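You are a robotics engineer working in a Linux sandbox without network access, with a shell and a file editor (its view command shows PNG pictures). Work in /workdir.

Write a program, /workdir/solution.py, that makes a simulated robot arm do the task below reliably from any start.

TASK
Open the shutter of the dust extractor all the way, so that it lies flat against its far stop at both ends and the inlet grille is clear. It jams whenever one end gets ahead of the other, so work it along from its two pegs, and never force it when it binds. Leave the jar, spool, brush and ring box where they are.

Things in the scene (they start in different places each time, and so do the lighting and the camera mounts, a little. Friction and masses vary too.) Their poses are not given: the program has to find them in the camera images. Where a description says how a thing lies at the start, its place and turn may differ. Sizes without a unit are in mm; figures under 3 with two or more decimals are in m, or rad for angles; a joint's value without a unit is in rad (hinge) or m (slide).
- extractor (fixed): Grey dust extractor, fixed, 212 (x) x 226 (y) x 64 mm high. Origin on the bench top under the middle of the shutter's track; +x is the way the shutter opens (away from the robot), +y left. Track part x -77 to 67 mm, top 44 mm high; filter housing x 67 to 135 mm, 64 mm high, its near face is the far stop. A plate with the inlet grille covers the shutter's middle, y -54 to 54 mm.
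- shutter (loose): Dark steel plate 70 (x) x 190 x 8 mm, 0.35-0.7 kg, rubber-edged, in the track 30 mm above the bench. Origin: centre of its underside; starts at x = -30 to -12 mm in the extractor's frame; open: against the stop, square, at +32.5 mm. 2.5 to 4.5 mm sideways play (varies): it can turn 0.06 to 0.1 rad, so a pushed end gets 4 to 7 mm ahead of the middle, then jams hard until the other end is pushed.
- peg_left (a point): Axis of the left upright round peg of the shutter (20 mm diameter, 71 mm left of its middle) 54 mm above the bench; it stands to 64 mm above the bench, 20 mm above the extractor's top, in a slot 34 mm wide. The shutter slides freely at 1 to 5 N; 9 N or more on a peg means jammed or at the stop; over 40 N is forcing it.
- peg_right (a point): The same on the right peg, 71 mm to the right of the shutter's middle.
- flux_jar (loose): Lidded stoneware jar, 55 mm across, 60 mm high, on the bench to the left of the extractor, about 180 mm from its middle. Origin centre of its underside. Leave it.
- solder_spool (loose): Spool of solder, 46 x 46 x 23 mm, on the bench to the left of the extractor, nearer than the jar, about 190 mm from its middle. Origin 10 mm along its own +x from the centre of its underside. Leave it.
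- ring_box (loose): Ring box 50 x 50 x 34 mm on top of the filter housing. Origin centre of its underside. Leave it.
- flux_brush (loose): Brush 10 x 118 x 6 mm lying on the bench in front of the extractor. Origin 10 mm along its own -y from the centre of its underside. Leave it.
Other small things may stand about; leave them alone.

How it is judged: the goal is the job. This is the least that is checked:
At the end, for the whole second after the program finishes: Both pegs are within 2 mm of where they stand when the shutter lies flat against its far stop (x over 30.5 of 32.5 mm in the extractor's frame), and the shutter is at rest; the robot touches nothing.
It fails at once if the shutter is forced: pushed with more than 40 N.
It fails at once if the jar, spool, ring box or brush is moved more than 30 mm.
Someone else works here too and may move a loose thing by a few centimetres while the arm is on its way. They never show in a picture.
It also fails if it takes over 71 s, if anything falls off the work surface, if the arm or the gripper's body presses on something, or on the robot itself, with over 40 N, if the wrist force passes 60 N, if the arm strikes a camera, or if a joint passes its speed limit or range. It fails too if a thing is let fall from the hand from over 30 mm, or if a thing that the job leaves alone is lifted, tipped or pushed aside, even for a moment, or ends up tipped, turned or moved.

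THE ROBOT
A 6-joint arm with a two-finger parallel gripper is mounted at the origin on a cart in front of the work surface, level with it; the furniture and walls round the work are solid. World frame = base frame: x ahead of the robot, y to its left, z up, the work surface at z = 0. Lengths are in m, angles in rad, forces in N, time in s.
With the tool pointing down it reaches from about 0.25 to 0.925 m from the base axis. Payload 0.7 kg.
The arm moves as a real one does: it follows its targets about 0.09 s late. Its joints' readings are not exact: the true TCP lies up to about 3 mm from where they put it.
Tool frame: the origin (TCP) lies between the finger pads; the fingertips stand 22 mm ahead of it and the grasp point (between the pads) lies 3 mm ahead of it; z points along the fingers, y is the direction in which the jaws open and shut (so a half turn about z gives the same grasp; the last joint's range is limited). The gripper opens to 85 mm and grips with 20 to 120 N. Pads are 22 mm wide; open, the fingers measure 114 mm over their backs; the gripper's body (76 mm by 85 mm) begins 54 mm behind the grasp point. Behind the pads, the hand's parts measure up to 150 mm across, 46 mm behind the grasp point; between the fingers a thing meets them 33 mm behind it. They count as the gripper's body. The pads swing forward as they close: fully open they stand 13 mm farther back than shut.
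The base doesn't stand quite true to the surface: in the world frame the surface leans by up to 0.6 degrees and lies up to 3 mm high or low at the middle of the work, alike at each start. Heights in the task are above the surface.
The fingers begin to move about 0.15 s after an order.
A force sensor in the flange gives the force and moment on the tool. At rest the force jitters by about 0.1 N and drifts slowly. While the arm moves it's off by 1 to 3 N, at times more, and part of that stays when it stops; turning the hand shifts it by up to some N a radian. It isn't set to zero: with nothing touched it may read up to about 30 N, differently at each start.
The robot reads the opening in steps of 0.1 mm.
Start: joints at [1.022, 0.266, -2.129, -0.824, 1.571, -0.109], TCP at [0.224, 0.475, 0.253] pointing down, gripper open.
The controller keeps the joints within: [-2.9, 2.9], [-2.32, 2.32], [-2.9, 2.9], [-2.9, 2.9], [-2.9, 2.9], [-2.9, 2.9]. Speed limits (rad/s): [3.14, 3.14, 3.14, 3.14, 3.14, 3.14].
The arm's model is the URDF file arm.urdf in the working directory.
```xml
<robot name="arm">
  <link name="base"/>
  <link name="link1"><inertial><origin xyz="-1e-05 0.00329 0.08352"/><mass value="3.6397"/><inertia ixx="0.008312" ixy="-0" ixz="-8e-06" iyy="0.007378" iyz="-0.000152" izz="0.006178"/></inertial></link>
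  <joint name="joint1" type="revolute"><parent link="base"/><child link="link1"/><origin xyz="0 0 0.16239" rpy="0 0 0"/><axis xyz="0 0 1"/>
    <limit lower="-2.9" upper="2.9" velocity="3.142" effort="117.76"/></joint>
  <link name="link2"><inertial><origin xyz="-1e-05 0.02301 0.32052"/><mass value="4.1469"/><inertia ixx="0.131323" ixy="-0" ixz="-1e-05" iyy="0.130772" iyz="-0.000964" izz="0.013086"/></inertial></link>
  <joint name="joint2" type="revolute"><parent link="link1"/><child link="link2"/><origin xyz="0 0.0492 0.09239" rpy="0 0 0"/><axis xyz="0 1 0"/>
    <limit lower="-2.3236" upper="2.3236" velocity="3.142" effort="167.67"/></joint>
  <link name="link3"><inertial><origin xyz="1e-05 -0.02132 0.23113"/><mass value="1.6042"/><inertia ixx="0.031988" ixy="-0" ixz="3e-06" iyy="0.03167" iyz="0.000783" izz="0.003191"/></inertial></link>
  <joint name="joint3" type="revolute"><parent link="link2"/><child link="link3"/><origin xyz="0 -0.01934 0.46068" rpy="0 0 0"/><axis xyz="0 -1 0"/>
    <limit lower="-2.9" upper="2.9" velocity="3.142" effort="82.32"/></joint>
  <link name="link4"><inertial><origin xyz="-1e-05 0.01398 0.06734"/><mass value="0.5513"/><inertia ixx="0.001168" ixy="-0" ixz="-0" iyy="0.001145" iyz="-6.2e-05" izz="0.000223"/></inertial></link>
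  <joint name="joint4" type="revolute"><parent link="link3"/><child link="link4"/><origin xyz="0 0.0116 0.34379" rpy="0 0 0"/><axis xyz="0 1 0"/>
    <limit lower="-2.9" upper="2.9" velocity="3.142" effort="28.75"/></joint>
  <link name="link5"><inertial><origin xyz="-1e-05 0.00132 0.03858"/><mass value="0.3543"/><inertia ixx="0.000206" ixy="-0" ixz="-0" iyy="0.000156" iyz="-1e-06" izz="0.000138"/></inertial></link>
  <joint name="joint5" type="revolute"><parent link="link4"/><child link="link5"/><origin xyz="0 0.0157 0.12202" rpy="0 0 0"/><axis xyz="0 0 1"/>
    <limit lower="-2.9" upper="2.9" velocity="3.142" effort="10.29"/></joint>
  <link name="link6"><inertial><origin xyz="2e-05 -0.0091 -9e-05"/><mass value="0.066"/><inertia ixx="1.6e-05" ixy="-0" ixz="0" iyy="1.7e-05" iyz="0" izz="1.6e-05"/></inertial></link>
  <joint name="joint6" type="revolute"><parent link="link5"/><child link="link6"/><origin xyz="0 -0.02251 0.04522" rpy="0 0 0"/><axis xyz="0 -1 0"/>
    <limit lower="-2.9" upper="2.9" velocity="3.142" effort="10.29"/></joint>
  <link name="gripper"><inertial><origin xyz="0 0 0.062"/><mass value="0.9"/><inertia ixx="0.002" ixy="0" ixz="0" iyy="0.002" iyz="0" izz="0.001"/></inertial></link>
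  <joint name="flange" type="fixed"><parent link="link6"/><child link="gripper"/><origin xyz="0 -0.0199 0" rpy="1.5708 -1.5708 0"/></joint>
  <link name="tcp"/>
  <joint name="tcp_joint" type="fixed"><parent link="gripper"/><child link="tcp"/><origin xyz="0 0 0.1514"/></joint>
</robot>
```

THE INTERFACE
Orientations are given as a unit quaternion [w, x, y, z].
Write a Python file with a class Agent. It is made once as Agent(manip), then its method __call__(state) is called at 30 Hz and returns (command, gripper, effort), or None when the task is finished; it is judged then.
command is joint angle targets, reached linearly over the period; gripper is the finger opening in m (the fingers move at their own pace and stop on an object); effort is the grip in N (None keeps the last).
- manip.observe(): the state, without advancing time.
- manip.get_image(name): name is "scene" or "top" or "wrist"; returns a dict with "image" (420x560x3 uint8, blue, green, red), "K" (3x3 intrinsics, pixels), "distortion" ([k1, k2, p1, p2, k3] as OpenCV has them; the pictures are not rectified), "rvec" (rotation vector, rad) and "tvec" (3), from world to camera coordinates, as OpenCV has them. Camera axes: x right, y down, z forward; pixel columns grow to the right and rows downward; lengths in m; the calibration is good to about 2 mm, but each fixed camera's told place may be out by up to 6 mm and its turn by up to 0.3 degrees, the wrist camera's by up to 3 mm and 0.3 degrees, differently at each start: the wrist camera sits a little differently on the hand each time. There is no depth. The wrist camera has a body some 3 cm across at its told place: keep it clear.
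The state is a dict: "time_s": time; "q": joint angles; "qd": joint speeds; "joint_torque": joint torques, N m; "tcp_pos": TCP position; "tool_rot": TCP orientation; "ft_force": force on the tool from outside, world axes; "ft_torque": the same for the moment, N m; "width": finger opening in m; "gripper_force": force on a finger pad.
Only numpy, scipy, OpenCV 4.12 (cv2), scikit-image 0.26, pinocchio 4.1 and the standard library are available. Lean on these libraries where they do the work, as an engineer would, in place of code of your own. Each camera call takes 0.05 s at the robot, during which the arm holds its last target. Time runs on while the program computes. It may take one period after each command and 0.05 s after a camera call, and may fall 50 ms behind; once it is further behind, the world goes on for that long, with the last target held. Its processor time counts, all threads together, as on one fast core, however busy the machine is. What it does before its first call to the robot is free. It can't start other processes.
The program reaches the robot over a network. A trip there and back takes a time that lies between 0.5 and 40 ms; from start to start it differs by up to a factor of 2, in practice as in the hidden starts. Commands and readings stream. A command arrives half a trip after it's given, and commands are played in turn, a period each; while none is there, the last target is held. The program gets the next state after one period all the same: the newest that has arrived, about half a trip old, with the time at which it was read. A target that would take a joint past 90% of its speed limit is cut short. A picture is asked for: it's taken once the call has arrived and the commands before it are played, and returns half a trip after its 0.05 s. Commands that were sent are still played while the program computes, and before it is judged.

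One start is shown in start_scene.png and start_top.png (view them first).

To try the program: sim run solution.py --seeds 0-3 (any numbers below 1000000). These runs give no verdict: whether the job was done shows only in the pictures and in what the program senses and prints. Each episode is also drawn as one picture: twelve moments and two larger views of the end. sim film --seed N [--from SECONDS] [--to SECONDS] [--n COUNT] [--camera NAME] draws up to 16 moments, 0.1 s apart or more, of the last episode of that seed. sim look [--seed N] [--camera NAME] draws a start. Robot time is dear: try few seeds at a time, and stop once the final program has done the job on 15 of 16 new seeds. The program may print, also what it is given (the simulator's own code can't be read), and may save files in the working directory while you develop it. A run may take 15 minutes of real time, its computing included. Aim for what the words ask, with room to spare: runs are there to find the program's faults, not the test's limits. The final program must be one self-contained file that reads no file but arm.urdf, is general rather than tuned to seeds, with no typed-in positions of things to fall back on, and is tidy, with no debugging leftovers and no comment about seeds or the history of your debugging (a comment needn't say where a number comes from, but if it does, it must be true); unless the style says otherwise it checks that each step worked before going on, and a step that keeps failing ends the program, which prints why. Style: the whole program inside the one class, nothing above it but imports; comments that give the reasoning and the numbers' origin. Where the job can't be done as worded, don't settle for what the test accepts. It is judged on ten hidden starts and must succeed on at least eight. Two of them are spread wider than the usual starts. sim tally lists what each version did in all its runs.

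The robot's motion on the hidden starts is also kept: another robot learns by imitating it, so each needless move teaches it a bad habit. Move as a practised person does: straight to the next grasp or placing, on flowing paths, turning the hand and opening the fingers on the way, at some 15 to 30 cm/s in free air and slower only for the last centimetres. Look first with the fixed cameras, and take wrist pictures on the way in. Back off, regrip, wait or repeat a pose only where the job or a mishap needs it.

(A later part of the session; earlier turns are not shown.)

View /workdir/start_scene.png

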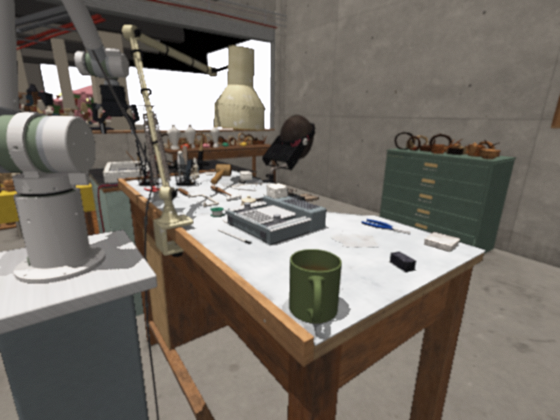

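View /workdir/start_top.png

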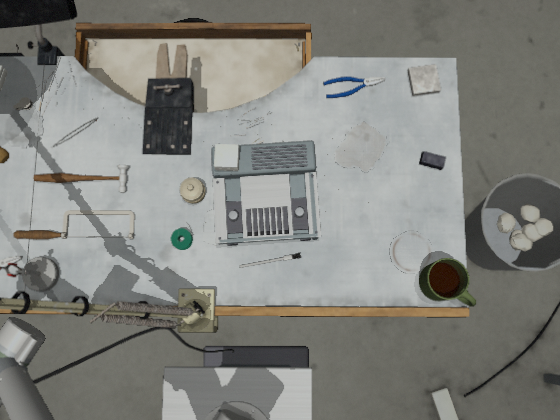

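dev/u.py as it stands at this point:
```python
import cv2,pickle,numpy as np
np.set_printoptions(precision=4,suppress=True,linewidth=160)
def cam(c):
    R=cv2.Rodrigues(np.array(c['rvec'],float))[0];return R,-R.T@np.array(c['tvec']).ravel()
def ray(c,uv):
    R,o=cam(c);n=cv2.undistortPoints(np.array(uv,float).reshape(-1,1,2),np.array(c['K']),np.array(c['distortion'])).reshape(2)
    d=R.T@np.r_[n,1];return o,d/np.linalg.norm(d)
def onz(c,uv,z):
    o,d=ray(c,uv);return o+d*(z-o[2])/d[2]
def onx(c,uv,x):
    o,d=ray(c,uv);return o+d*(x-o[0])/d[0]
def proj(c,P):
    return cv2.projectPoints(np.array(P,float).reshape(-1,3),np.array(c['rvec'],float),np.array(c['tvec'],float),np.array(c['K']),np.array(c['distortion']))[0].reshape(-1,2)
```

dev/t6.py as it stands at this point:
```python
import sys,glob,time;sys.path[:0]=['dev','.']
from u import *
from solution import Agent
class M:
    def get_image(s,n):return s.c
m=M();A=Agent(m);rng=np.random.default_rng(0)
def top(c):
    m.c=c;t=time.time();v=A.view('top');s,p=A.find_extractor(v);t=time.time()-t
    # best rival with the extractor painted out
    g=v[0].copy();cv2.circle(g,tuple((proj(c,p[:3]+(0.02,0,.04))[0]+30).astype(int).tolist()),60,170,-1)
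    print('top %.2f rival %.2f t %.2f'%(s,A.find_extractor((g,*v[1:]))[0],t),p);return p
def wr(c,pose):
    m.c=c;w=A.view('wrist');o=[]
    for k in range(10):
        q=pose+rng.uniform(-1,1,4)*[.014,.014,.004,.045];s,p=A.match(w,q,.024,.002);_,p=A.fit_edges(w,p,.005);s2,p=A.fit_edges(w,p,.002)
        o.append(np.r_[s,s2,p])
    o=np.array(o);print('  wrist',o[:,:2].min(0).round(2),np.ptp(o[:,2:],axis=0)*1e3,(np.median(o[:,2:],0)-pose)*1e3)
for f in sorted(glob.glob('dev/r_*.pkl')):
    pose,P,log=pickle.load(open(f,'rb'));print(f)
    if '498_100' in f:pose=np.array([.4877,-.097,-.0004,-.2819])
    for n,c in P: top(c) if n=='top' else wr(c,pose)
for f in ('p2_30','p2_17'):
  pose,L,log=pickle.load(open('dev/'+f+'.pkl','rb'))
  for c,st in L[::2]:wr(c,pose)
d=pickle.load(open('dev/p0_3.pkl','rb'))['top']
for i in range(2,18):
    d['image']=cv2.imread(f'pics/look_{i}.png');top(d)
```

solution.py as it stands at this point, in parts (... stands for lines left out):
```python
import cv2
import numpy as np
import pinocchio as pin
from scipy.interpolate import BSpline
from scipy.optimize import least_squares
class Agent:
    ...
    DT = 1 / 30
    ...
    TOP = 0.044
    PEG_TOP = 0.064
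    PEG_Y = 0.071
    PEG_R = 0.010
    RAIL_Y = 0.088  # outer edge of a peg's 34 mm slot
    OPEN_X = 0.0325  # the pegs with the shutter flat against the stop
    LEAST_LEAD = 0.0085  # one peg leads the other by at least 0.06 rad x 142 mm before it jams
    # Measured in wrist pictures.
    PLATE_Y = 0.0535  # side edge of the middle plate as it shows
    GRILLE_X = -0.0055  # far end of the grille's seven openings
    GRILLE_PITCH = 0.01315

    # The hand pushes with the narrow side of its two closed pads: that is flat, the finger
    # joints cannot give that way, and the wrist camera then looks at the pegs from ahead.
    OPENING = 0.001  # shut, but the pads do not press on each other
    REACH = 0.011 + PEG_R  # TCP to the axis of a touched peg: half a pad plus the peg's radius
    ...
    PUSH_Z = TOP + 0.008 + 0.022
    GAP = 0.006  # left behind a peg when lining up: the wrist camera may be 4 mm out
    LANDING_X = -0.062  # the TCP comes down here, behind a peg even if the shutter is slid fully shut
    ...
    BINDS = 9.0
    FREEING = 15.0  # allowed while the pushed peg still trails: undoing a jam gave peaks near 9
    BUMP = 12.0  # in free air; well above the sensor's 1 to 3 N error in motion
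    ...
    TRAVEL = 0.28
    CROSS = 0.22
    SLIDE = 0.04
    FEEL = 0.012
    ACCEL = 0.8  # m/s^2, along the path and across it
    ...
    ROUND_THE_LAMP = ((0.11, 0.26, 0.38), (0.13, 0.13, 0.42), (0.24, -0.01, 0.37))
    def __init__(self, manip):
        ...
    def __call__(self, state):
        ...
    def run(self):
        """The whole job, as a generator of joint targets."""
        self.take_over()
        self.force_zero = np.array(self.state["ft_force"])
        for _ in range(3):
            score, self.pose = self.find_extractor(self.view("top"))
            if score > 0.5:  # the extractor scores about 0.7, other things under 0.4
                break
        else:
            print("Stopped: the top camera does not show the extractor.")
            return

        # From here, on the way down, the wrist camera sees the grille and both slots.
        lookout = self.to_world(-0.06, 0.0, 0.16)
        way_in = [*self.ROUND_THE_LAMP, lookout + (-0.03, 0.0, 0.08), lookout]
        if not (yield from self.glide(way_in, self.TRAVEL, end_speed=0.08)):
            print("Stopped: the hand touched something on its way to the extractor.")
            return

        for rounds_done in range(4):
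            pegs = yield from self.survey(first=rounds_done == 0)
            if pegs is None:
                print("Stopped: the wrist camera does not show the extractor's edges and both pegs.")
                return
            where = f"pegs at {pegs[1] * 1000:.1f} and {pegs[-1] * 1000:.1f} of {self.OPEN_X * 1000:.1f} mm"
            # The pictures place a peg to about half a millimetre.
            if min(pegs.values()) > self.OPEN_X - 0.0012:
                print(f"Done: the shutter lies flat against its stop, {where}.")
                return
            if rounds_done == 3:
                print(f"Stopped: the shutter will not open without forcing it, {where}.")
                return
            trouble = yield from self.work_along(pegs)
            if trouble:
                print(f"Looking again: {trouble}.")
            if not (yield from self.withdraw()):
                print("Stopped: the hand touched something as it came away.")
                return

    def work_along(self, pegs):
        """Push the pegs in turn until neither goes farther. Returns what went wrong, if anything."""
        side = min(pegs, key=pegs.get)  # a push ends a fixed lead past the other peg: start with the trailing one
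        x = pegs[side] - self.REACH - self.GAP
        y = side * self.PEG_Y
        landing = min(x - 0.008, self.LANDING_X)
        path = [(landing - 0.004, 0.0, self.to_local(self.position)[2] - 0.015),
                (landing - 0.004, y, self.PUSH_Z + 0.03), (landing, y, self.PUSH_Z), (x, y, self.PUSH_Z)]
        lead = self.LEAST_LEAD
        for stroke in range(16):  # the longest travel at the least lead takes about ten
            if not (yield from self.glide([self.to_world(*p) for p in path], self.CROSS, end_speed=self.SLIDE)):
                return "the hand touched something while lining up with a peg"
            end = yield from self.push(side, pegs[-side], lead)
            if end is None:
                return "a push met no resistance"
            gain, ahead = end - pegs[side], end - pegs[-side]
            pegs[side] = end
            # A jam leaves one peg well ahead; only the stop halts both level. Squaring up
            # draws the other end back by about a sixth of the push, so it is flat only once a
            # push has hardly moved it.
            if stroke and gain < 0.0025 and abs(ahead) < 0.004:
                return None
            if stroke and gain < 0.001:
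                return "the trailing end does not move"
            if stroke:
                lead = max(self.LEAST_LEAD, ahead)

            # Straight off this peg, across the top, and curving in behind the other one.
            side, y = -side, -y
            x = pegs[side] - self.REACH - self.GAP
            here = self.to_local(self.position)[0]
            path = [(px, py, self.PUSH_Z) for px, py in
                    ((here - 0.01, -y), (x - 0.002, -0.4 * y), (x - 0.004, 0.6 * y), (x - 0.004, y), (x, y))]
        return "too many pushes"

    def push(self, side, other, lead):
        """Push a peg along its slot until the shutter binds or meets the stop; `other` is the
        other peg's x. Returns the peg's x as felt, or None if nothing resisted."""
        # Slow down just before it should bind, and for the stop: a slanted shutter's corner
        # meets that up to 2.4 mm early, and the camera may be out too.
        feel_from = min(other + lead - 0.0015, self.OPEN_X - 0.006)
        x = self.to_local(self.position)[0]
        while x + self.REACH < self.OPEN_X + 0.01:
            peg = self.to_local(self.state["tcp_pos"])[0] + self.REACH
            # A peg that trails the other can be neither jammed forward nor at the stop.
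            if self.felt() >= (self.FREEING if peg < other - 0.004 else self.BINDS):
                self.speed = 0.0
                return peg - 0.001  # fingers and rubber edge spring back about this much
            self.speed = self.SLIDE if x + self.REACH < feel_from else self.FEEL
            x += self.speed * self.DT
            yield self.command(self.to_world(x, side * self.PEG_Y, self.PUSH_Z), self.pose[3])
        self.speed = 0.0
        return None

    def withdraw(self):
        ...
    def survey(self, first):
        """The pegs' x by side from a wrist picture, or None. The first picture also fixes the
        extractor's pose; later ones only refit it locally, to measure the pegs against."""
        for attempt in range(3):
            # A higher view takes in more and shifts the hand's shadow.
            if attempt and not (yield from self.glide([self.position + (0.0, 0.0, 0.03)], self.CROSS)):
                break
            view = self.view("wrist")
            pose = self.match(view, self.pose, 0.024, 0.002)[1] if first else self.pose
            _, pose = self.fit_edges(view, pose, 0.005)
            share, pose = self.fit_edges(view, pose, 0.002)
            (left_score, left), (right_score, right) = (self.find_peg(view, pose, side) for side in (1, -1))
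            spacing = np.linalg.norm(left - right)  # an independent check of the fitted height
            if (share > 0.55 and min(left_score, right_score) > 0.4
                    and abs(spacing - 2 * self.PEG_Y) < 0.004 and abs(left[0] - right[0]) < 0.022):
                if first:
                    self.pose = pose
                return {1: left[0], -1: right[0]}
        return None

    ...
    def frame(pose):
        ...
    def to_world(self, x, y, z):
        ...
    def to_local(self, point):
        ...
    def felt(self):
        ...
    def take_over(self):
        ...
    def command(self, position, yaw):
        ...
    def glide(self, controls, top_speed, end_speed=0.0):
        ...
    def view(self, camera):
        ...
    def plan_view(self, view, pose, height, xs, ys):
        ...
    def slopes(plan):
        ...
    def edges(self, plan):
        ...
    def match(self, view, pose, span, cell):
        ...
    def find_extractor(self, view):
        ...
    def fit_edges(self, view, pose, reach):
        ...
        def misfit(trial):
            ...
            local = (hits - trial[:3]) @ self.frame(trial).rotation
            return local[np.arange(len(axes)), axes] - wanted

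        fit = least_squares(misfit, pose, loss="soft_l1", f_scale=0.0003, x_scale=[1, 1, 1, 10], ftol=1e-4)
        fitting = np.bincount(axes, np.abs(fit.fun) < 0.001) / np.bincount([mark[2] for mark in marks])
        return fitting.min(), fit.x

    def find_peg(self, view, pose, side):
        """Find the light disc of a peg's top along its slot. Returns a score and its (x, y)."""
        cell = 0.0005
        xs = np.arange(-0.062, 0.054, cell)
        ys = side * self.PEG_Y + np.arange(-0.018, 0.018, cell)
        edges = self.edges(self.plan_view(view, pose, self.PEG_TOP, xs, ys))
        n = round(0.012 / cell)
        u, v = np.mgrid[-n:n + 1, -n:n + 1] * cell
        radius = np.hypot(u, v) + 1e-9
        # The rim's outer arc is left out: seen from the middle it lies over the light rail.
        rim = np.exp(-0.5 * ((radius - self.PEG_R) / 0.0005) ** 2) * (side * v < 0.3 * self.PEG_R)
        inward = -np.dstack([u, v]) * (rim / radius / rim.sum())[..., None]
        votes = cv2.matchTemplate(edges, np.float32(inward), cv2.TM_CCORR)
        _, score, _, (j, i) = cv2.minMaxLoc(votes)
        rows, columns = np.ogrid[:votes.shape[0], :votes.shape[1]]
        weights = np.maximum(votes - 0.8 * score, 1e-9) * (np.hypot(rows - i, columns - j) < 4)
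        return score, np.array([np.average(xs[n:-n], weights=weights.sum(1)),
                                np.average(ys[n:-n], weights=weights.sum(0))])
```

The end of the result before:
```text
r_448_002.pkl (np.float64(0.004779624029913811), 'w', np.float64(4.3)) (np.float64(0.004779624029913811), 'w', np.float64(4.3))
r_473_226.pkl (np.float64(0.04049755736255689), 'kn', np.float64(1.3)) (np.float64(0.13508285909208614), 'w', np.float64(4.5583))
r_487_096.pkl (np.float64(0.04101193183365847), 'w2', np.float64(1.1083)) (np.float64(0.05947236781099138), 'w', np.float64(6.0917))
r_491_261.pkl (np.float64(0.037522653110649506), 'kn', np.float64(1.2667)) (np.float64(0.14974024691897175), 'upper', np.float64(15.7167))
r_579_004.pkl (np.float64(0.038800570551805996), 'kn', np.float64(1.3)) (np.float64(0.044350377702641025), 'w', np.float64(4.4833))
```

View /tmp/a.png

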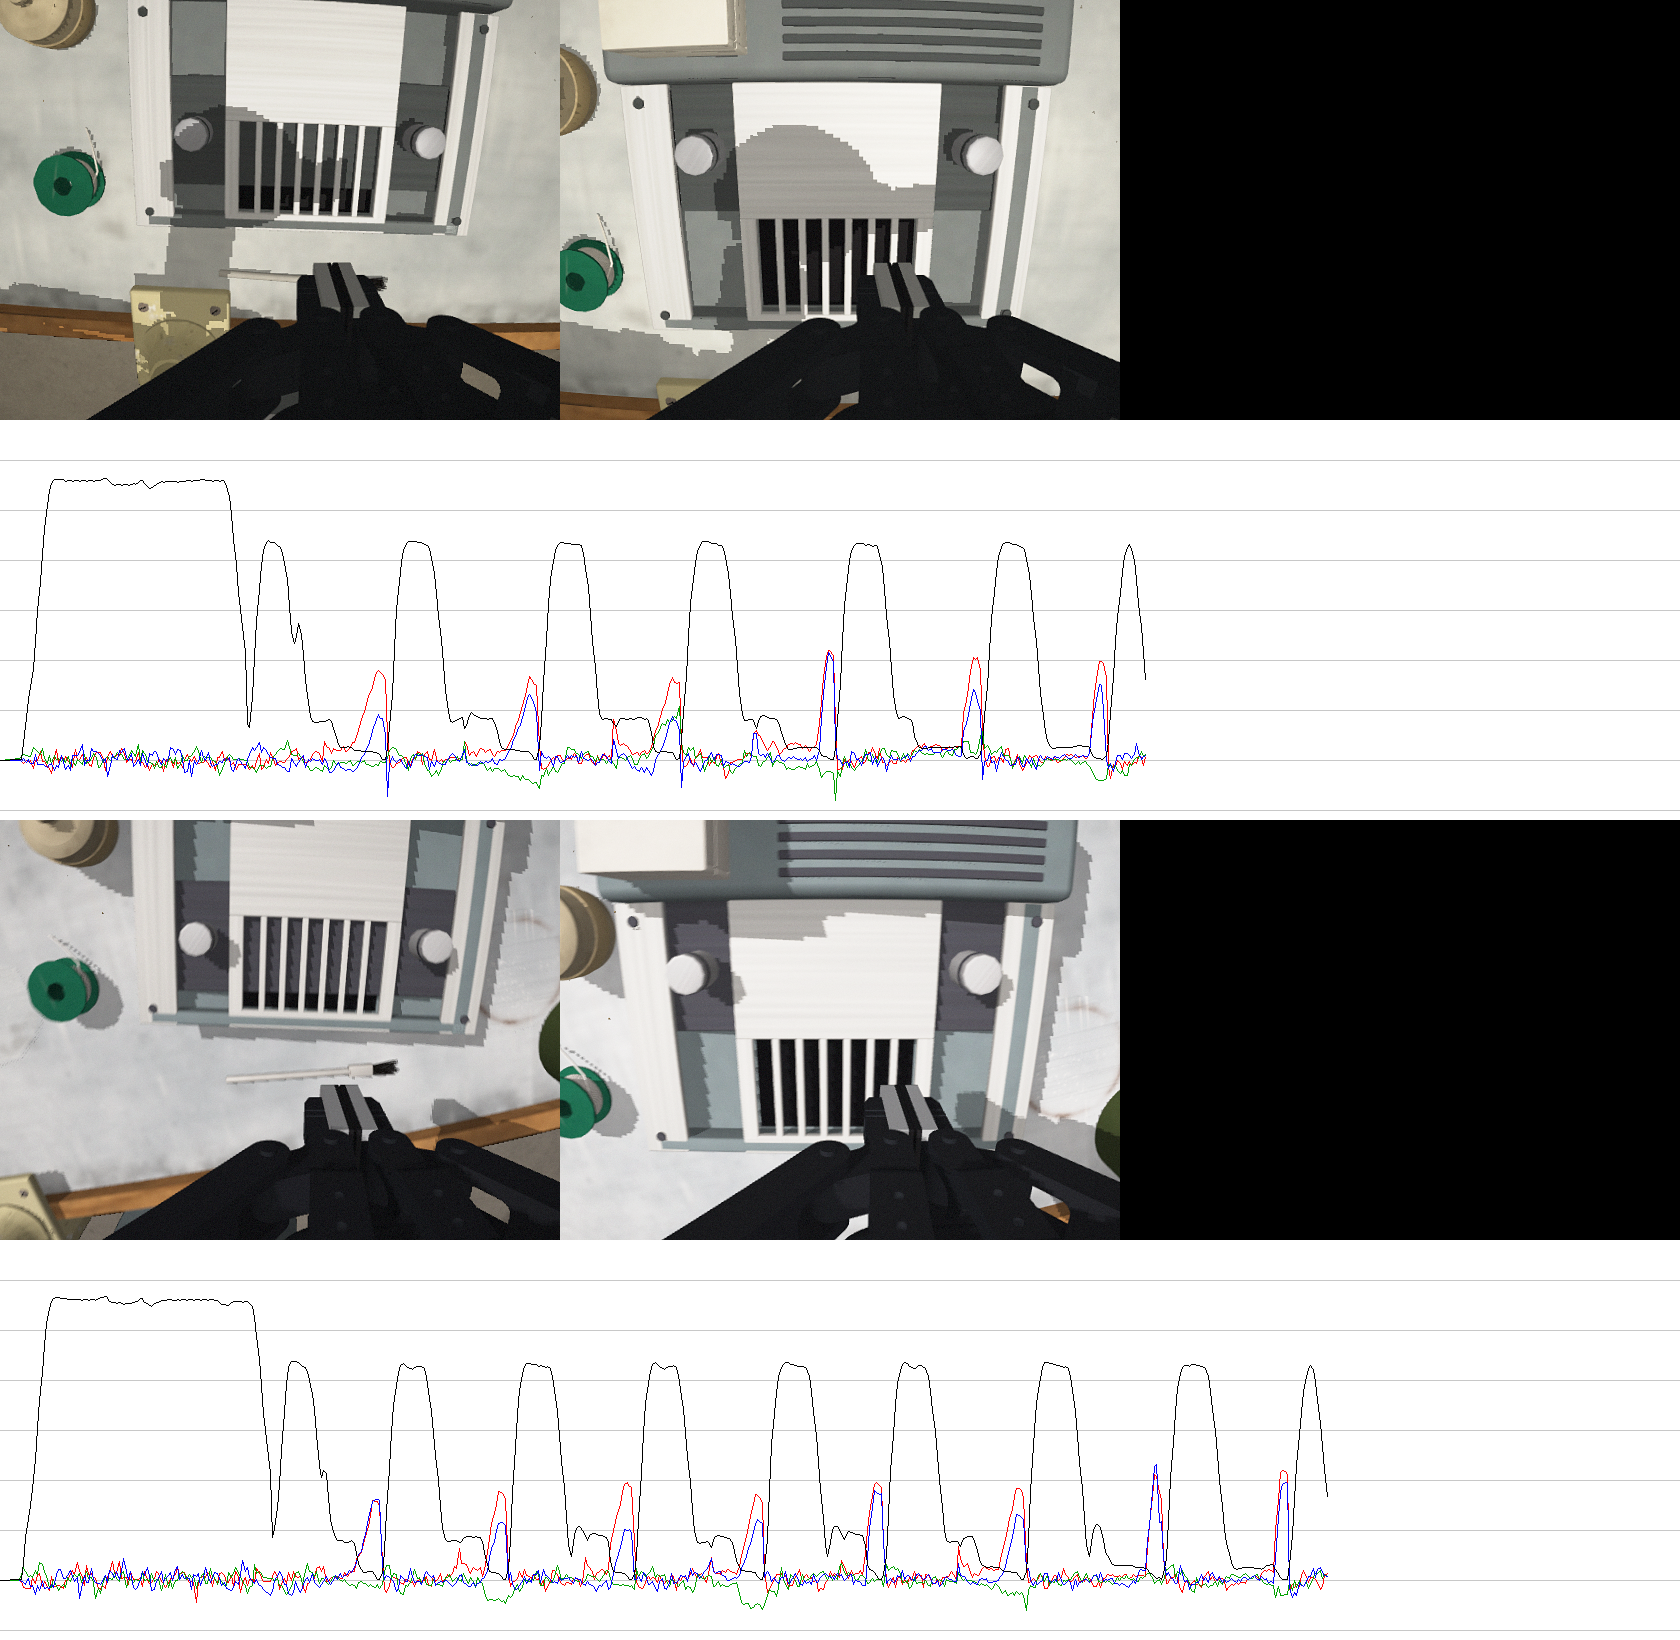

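```bash
cd /workdir; python - <<'E'
s=open('solution.py').read()
for a,b in [('GRILLE_X = -0.0055','GRILLE_X = -0.006'),('self.OPEN_X - 0.0012','self.OPEN_X - 0.001'),
 ('''            # draws the other end back by about a sixth of the push, so it is flat only once a
            # push has hardly moved it.''','''            # draws the other end back by up to a quarter of the push (measured), so the
            # shutter is flat only once a push has hardly moved it.'''),
 ('# fingers and rubber edge spring back about this much','# allowing for the give of fingers and rubber edge'),
 ('# The pictures place a peg to about half a millimetre.','# Half of the 2 mm allowed: the pictures place a peg to about half a millimetre.')]:
    assert a in s,a; s=s.replace(a,b)
open('solution.py','w').write(s)
E
cat solution.py dev/wrap.txt > dev/dbg.py; cat >> dev/dbg.py <<'E'
B2=Agent
class Agent(B2):
    n=0
    def push(s,*a):
        e=yield from super().push(*a);s.n+=1
        return None if s.n in (2,5) else e
E
sim run dev/dbg.py --seeds 20
```

```bash
cd /workdir; sim run solution.py --seeds 100-107
```

```text
seed 20: ran (22.5 s, 0.12 s of it while the program computed)
  peaks (forces smoothed over 0.04 s; joint_speed as a share of its limit): {'wrist_N': 13.29, 'joint_speed': 0.48}
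  printed:
    top 0.68 [ 0.495 -0.275  0.    -0.105] pegs [-22, -18]
    wrist 0.95 [ 0.498  -0.2652 -0.0015 -0.0595] 0.75 0.78 [-21.2  71.9] [-22.9 -70.8]
      t=5.4 side -1 end -12.7  free med 1.5 early max 1.8
      t=7.2 side 1 end -3.7  free med 1.2 early max 2.9
    Looking again: a push met no resistance.
    wrist 0.97 [ 0.4984 -0.2655 -0.0011 -0.0564] 0.55 0.75 [-37.4  74.5] [-12.1 -71. ]
    wrist 0.92 [ 0.4981 -0.2654 -0.0011 -0.0571] 0.77 0.79 [-3.4 71.2] [-12.  -70.9]
      t=10.3 side -1 end 5.1  free med 1.2 early max 1.5
      t=12.0 side 1 end 13.4  free med 0.8 early max 1.4
      t=14.0 side -1 end 23.2  free med 1.3 early max 4.0
    Looking again: a push met no resistance.
    wrist 0.82 [ 0.4984 -0.2656 -0.0008 -0.0597] 0.64 0.78 [15.4 71. ] [ 23.8 -70.9]
      t=16.9 side 1 end 31.5  free med 1.3 early max 3.5
      t=18.7 side -1 end 32.0  free med 1.3 early max 1.4
      t=20.4 side 1 end 32.5  free med 0.7 early max 1.2
    wrist 0.93 [ 0.4983 -0.2655 -0.0009 -0.0569] 0.77 0.76 [32.6 72.5] [ 32.2 -69.7]
    Done: the shutter lies flat against its stop, pegs at 32.6 and 32.2 of 32.5 mm.
    dev/r_498_265.pkl
seed 20 drawn, picture: /workdir/pics/film_17_20.png
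1 run
```

```text
seed 100: ran (18.4 s, 0.11 s of it while the program computed)
  peaks (forces smoothed over 0.04 s; joint_speed as a share of its limit): {'wrist_N': 16.83, 'joint_speed': 0.48}
  printed:
    Done: the shutter lies flat against its stop, pegs at 32.0 and 32.2 of 32.5 mm.
seed 101: ran (22.67 s, 0.17 s of it while the program computed)
  peaks (forces smoothed over 0.04 s; joint_speed as a share of its limit): {'wrist_N': 13.67, 'joint_speed': 0.47}
  printed:
    Done: the shutter lies flat against its stop, pegs at 32.4 and 32.5 of 32.5 mm.
seed 102: ran (17.68 s, 0.06 s of it while the program computed)
  peaks (forces smoothed over 0.04 s; joint_speed as a share of its limit): {'wrist_N': 13.53, 'joint_speed': 0.48}
  printed:
    Done: the shutter lies flat against its stop, pegs at 32.3 and 33.0 of 32.5 mm.
seed 103: ran (21.07 s, 0.14 s of it while the program computed)
  peaks (forces smoothed over 0.04 s; joint_speed as a share of its limit): {'wrist_N': 11.8, 'joint_speed': 0.48}
  printed:
    Done: the shutter lies flat against its stop, pegs at 32.1 and 32.1 of 32.5 mm.
seed 104: ran (18.02 s, 0.2 s of it while the program computed)
  peaks (forces smoothed over 0.04 s; joint_speed as a share of its limit): {'wrist_N': 14.27, 'joint_speed': 0.47}
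  printed:
    Done: the shutter lies flat against its stop, pegs at 31.8 and 32.4 of 32.5 mm.
seed 105: ran (17.87 s, 0.12 s of it while the program computed)
  peaks (forces smoothed over 0.04 s; joint_speed as a share of its limit): {'wrist_N': 15.38, 'joint_speed': 0.48}
  printed:
    Done: the shutter lies flat against its stop, pegs at 32.4 and 31.9 of 32.5 mm.
seed 106: ran (20.61 s, 0.08 s of it while the program computed)
  peaks (forces smoothed over 0.04 s; joint_speed as a share of its limit): {'wrist_N': 12.51, 'joint_speed': 0.47}
  printed:
    Done: the shutter lies flat against its stop, pegs at 31.8 and 32.6 of 32.5 mm.
seed 107: ran (18.53 s, 0.14 s of it while the program computed)
  peaks (forces smoothed over 0.04 s; joint_speed as a share of its limit): {'wrist_N': 13.24, 'joint_speed': 0.47}
  printed:
    Done: the shutter lies flat against its stop, pegs at 32.2 and 32.6 of 32.5 mm.
seed 100 drawn, picture: /workdir/pics/film_25_100.png
seed 101 drawn, picture: /workdir/pics/film_25_101.png
seed 102 drawn, picture: /workdir/pics/film_25_102.png
seed 103 drawn, picture: /workdir/pics/film_25_103.png
seed 104 drawn, picture: /workdir/pics/film_25_104.png
seed 105 drawn, picture: /workdir/pics/film_25_105.png
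seed 106 drawn, picture: /workdir/pics/film_25_106.png
seed 107 drawn, picture: /workdir/pics/film_25_107.png
8 run
```

```bash
cd /workdir/dev; python -c "
from u import *
pose,P,log=pickle.load(open('r_498_265.pkl','rb'))
cv2.imwrite('/tmp/a.png',np.hstack([cv2.resize(P[i][1]['image'][60:330,60:330],None,fx=3,fy=3) for i in (2,4)]))"
```

View /tmp/a.png

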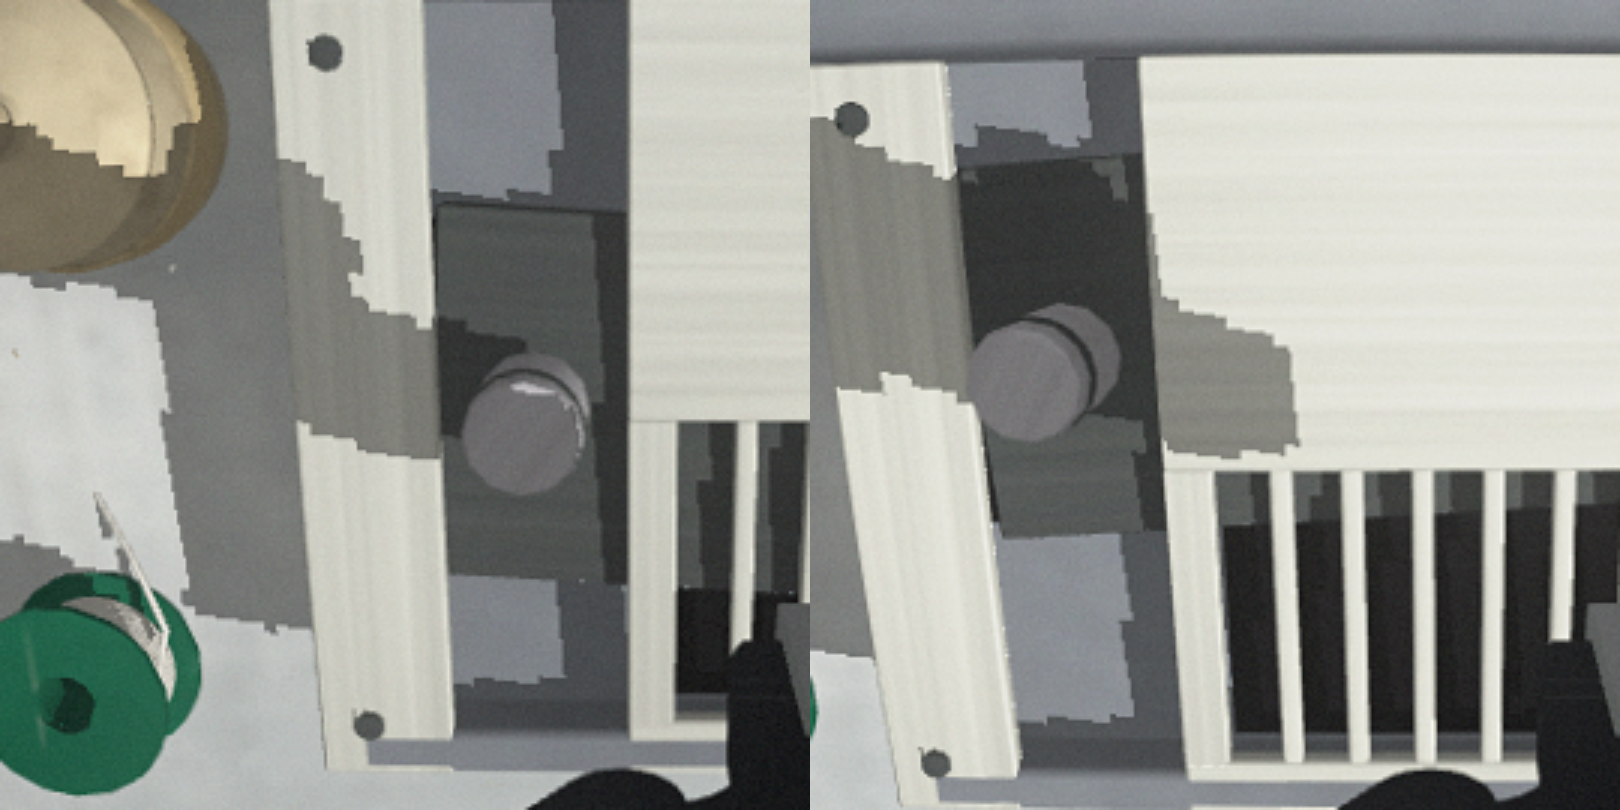

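```bash
cd /workdir; python - <<'E'
s=open('solution.py').read()
for a,b in [('''            (left_score, left), (right_score, right) = (self.find_peg(view, pose, side) for side in (1, -1))
''','''            (left_score, left), (right_score, right) = self.find_pegs(view, pose)
'''),
('''            if (share > 0.55 and min(left_score, right_score) > 0.4
                    and abs(spacing - 2 * self.PEG_Y) < 0.004 and abs(left[0] - right[0]) < 0.022):
''','''            if share > 0.55 and min(left_score, right_score) > 0.4 and abs(spacing - 2 * self.PEG_Y) < 0.004:
'''),
('''    def find_peg(self, view, pose, side):
        """Find the light disc of a peg's top along its slot. Returns a score and its (x, y)."""
        cell = 0.0005
        xs = np.arange(-0.062, 0.054, cell)
''','''    def find_pegs(self, view, pose):
        """Score and (x, y) of the left and the right peg. One in shade can be fainter than a lit
        patch of its slot, so both are sought only within the shutter's slant of the clearer one."""
        _, (x, _) = max((self.find_peg(view, pose, side, 0.0, 0.045) for side in (1, -1)), key=lambda found: found[0])
        return [self.find_peg(view, pose, side, x, 0.019) for side in (1, -1)]

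    def find_peg(self, view, pose, side, near, span):
        """Find the light disc of a peg's top in its slot, within `span` of x = `near`."""
        cell = 0.0005
        xs = near + np.arange(-span - 0.012, span + 0.012, cell)
''')]:
    assert a in s,a; s=s.replace(a,b)
open('solution.py','w').write(s)
E
cat > dev/t7.py <<'E'
import sys,glob;sys.path[:0]=['dev','.']
from u import *
from solution import Agent
class M:
    def get_image(s,n):return s.c
m=M();A=Agent(m)
for f in sorted(glob.glob('dev/r_*.pkl')):
    pose,P,log=pickle.load(open(f,'rb'))
    for n,c in P[1:]:
        m.c=c;w=A.view(n);_,p=A.fit_edges(w,pose,.005);s,p=A.fit_edges(w,p,.002);a,b=A.find_pegs(w,p)
        print(f,np.r_[s,a[0],b[0]].round(2),(a[1]*1e3).round(1),(b[1]*1e3).round(1))
E
python dev/t7.py
```

```text
dev/r_448_002.pkl [0.96 0.76 0.77] [-13.3  72.1] [-12.7 -70.9]
dev/r_448_002.pkl [0.92 0.78 0.77] [32.6 69.7] [ 32.6 -72.8]
dev/r_473_226.pkl [0.98 0.82 0.8 ] [-19.5  71.9] [-18.2 -70.8]
dev/r_473_226.pkl [0.86 0.8  0.79] [32.8 71.8] [ 33.  -70.2]
dev/r_487_096.pkl [0.99 0.81 0.78] [-28.1  71.9] [-28.4 -71.3]
dev/r_487_096.pkl [0.92 0.8  0.77] [32.4 73.2] [ 32.3 -69.1]
dev/r_491_261.pkl [0.99 0.83 0.82] [-20.3  71.8] [-22.9 -71.3]
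dev/r_491_261.pkl [0.95 0.81 0.83] [32.4 71.6] [ 32.6 -70.9]
dev/r_498_265.pkl [0.95 0.76 0.78] [-21.2  71.9] [-22.9 -70.8]
dev/r_498_265.pkl [0.97 0.54 0.75] [-3.1 70.7] [-12.1 -71. ]
dev/r_498_265.pkl [0.92 0.77 0.79] [-3.4 71.2] [-12.  -70.9]
dev/r_498_265.pkl [0.82 0.64 0.78] [15.3 71. ] [ 23.8 -70.9]
dev/r_498_265.pkl [0.93 0.77 0.76] [32.6 72.4] [ 32.2 -69.7]
dev/r_579_004.pkl [0.9  0.72 0.77] [-20.6  72.1] [-19.6 -70.8]
dev/r_579_004.pkl [0.92 0.73 0.72] [32. 71.] [ 32.3 -71.4]
```

```bash
cd /workdir; sim run solution.py --seeds 200-207 | grep -v drawn
```

```bash
cd /workdir; sim run solution.py --seeds 208-215 | grep -v drawn; sim tally; python -c "
import cv2,glob,numpy as np
fs=[sorted(glob.glob(f'pics/film_*_{s}.png'))[-1] for s in range(200,216)]
ims=[cv2.resize(cv2.imread(f)[675:],(800,300),interpolation=cv2.INTER_AREA) for f in fs]
for k in (0,1):cv2.imwrite(f'/tmp/e{k}.png',np.vstack([np.hstack(ims[i:i+2]) for i in range(8*k,8*k+8,2)]))"
```

View /tmp/e0.png

View /tmp/e1.png

```text
seed 200: ran (18.61 s, 0.12 s of it while the program computed)
  peaks (forces smoothed over 0.04 s; joint_speed as a share of its limit): {'wrist_N': 14.83, 'joint_speed': 0.48}
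  printed:
    Done: the shutter lies flat against its stop, pegs at 32.4 and 32.6 of 32.5 mm.
seed 201: ran (18.55 s, 0.16 s of it while the program computed)
  peaks (forces smoothed over 0.04 s; joint_speed as a share of its limit): {'wrist_N': 14.89, 'joint_speed': 0.48}
  printed:
    Done: the shutter lies flat against its stop, pegs at 32.3 and 32.5 of 32.5 mm.
seed 202: ran (19.36 s, 0.13 s of it while the program computed)
  peaks (forces smoothed over 0.04 s; joint_speed as a share of its limit): {'wrist_N': 15.29, 'joint_speed': 0.48}
  printed:
    Done: the shutter lies flat against its stop, pegs at 32.5 and 32.5 of 32.5 mm.
seed 203: ran (17.58 s, 0.16 s of it while the program computed)
  peaks (forces smoothed over 0.04 s; joint_speed as a share of its limit): {'wrist_N': 14.07, 'joint_speed': 0.48}
  printed:
    Done: the shutter lies flat against its stop, pegs at 31.9 and 32.3 of 32.5 mm.
seed 204: ran (19.37 s, 0.12 s of it while the program computed)
  peaks (forces smoothed over 0.04 s; joint_speed as a share of its limit): {'wrist_N': 13.59, 'joint_speed': 0.48}
  printed:
    Done: the shutter lies flat against its stop, pegs at 32.4 and 32.0 of 32.5 mm.
seed 205: ran (17.92 s, 0.17 s of it while the program computed)
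  peaks (forces smoothed over 0.04 s; joint_speed as a share of its limit): {'wrist_N': 14.02, 'joint_speed': 0.48}
  printed:
    Done: the shutter lies flat against its stop, pegs at 31.9 and 32.6 of 32.5 mm.
seed 206: ran (16.87 s, 0.14 s of it while the program computed)
  peaks (forces smoothed over 0.04 s; joint_speed as a share of its limit): {'wrist_N': 12.86, 'joint_speed': 0.48}
  printed:
    Done: the shutter lies flat against its stop, pegs at 32.2 and 32.3 of 32.5 mm.
seed 207: ran (16.55 s, 0.09 s of it while the program computed)
  peaks (forces smoothed over 0.04 s; joint_speed as a share of its limit): {'wrist_N': 14.94, 'joint_speed': 0.48}
  printed:
    Done: the shutter lies flat against its stop, pegs at 32.3 and 32.9 of 32.5 mm.
8 run
```

```text
seed 208: ran (18.39 s, 0.2 s of it while the program computed)
  peaks (forces smoothed over 0.04 s; joint_speed as a share of its limit): {'wrist_N': 11.91, 'joint_speed': 0.47}
  printed:
    Done: the shutter lies flat against its stop, pegs at 32.0 and 32.4 of 32.5 mm.
seed 209: ran (18.75 s, 0.09 s of it while the program computed)
  peaks (forces smoothed over 0.04 s; joint_speed as a share of its limit): {'wrist_N': 15.2, 'joint_speed': 0.47}
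  printed:
    Done: the shutter lies flat against its stop, pegs at 32.6 and 32.7 of 32.5 mm.
seed 210: ran (19.07 s, 0.18 s of it while the program computed)
  peaks (forces smoothed over 0.04 s; joint_speed as a share of its limit): {'wrist_N': 14.29, 'joint_speed': 0.48}
  printed:
    Done: the shutter lies flat against its stop, pegs at 32.4 and 32.4 of 32.5 mm.
seed 211: ran (21.07 s, 0.12 s of it while the program computed)
  peaks (forces smoothed over 0.04 s; joint_speed as a share of its limit): {'wrist_N': 14.59, 'joint_speed': 0.48}
  printed:
    Done: the shutter lies flat against its stop, pegs at 32.4 and 32.5 of 32.5 mm.
seed 212: ran (18.31 s, 0.12 s of it while the program computed)
  peaks (forces smoothed over 0.04 s; joint_speed as a share of its limit): {'wrist_N': 16.13, 'joint_speed': 0.47}
  printed:
    Done: the shutter lies flat against its stop, pegs at 32.5 and 32.7 of 32.5 mm.
seed 213: ran (19.5 s, 0.07 s of it while the program computed)
  peaks (forces smoothed over 0.04 s; joint_speed as a share of its limit): {'wrist_N': 13.77, 'joint_speed': 0.48}
  printed:
    Done: the shutter lies flat against its stop, pegs at 32.1 and 32.4 of 32.5 mm.
seed 214: ran (17.92 s, 0.09 s of it while the program computed)
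  peaks (forces smoothed over 0.04 s; joint_speed as a share of its limit): {'wrist_N': 14.01, 'joint_speed': 0.48}
  printed:
    Done: the shutter lies flat against its stop, pegs at 32.5 and 32.4 of 32.5 mm.
seed 215: ran (19.82 s, 0.06 s of it while the program computed)
  peaks (forces smoothed over 0.04 s; joint_speed as a share of its limit): {'wrist_N': 14.74, 'joint_speed': 0.47}
  printed:
    Done: the shutter lies flat against its stop, pegs at 32.6 and 32.9 of 32.5 mm.
8 run
version 1, dev/probe.py: 4 runs, on seeds 0-3; peak wrist force 0 N, highest fall 0 mm, largest shift of a thing to be left alone 0 mm
version 2, dev/fly.py: 2 runs, on seeds 0-1; peak wrist force 1 N, highest fall 0 mm, largest shift of a thing to be left alone 0 mm
version 3, dev/exp.py: 2 runs, on seeds 0-1; peak wrist force 20 N, highest fall 0 mm, largest shift of a thing to be left alone 0 mm
version 4, dev/dbg.py: 3 runs, on seeds 2-4; peak wrist force 40 N, highest fall 0 mm, largest shift of a thing to be left alone 0 mm
version 5, dev/dbg.py: 5 runs, on seeds 3,8,10-11,14; peak wrist force 16 N, highest fall 0 mm, largest shift of a thing to be left alone 0 mm
version 6, dev/dbg.py: 1 runs, on seeds 20; peak wrist force 13 N, highest fall 0 mm, largest shift of a thing to be left alone 0 mm
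version 7, solution.py: 8 runs, on seeds 100-107; peak wrist force 17 N, highest fall 0 mm, largest shift of a thing to be left alone 0 mm
version 8, solution.py as it stands: 16 runs, on seeds 200-215; peak wrist force 16 N, highest fall 0 mm, largest shift of a thing to be left alone 0 mm
```

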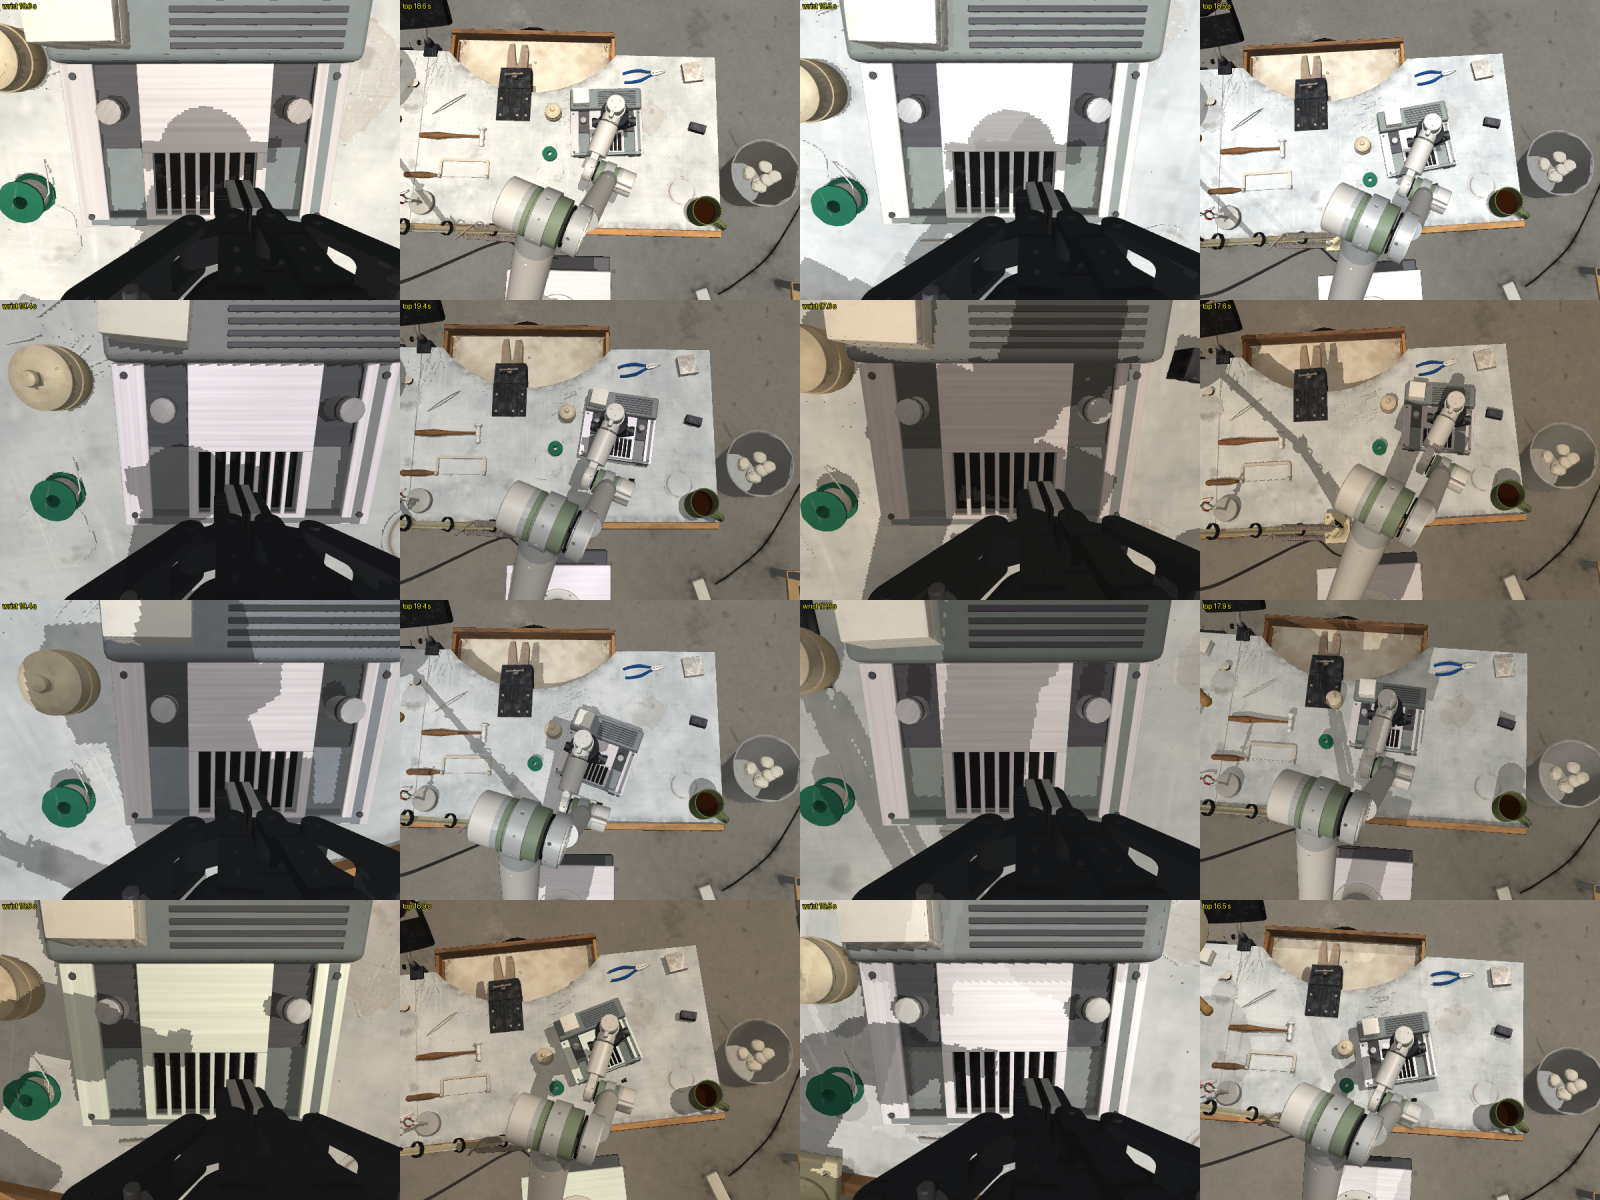

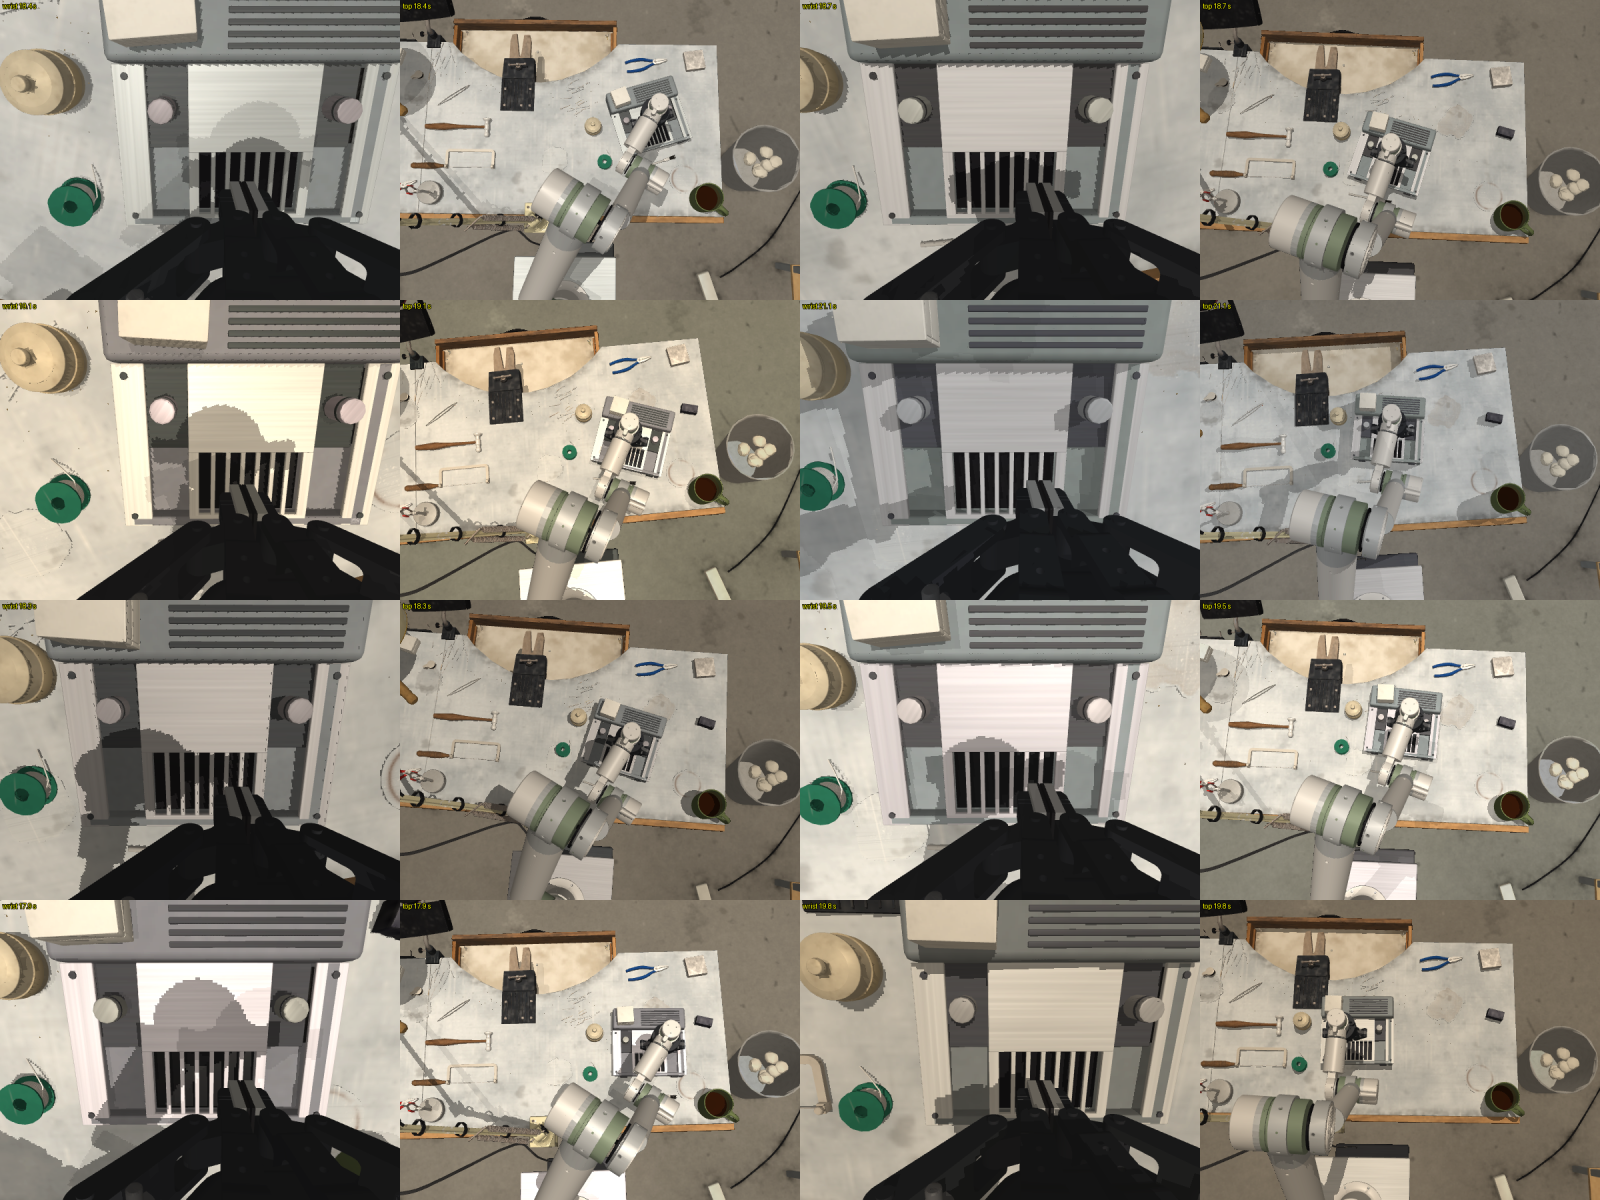

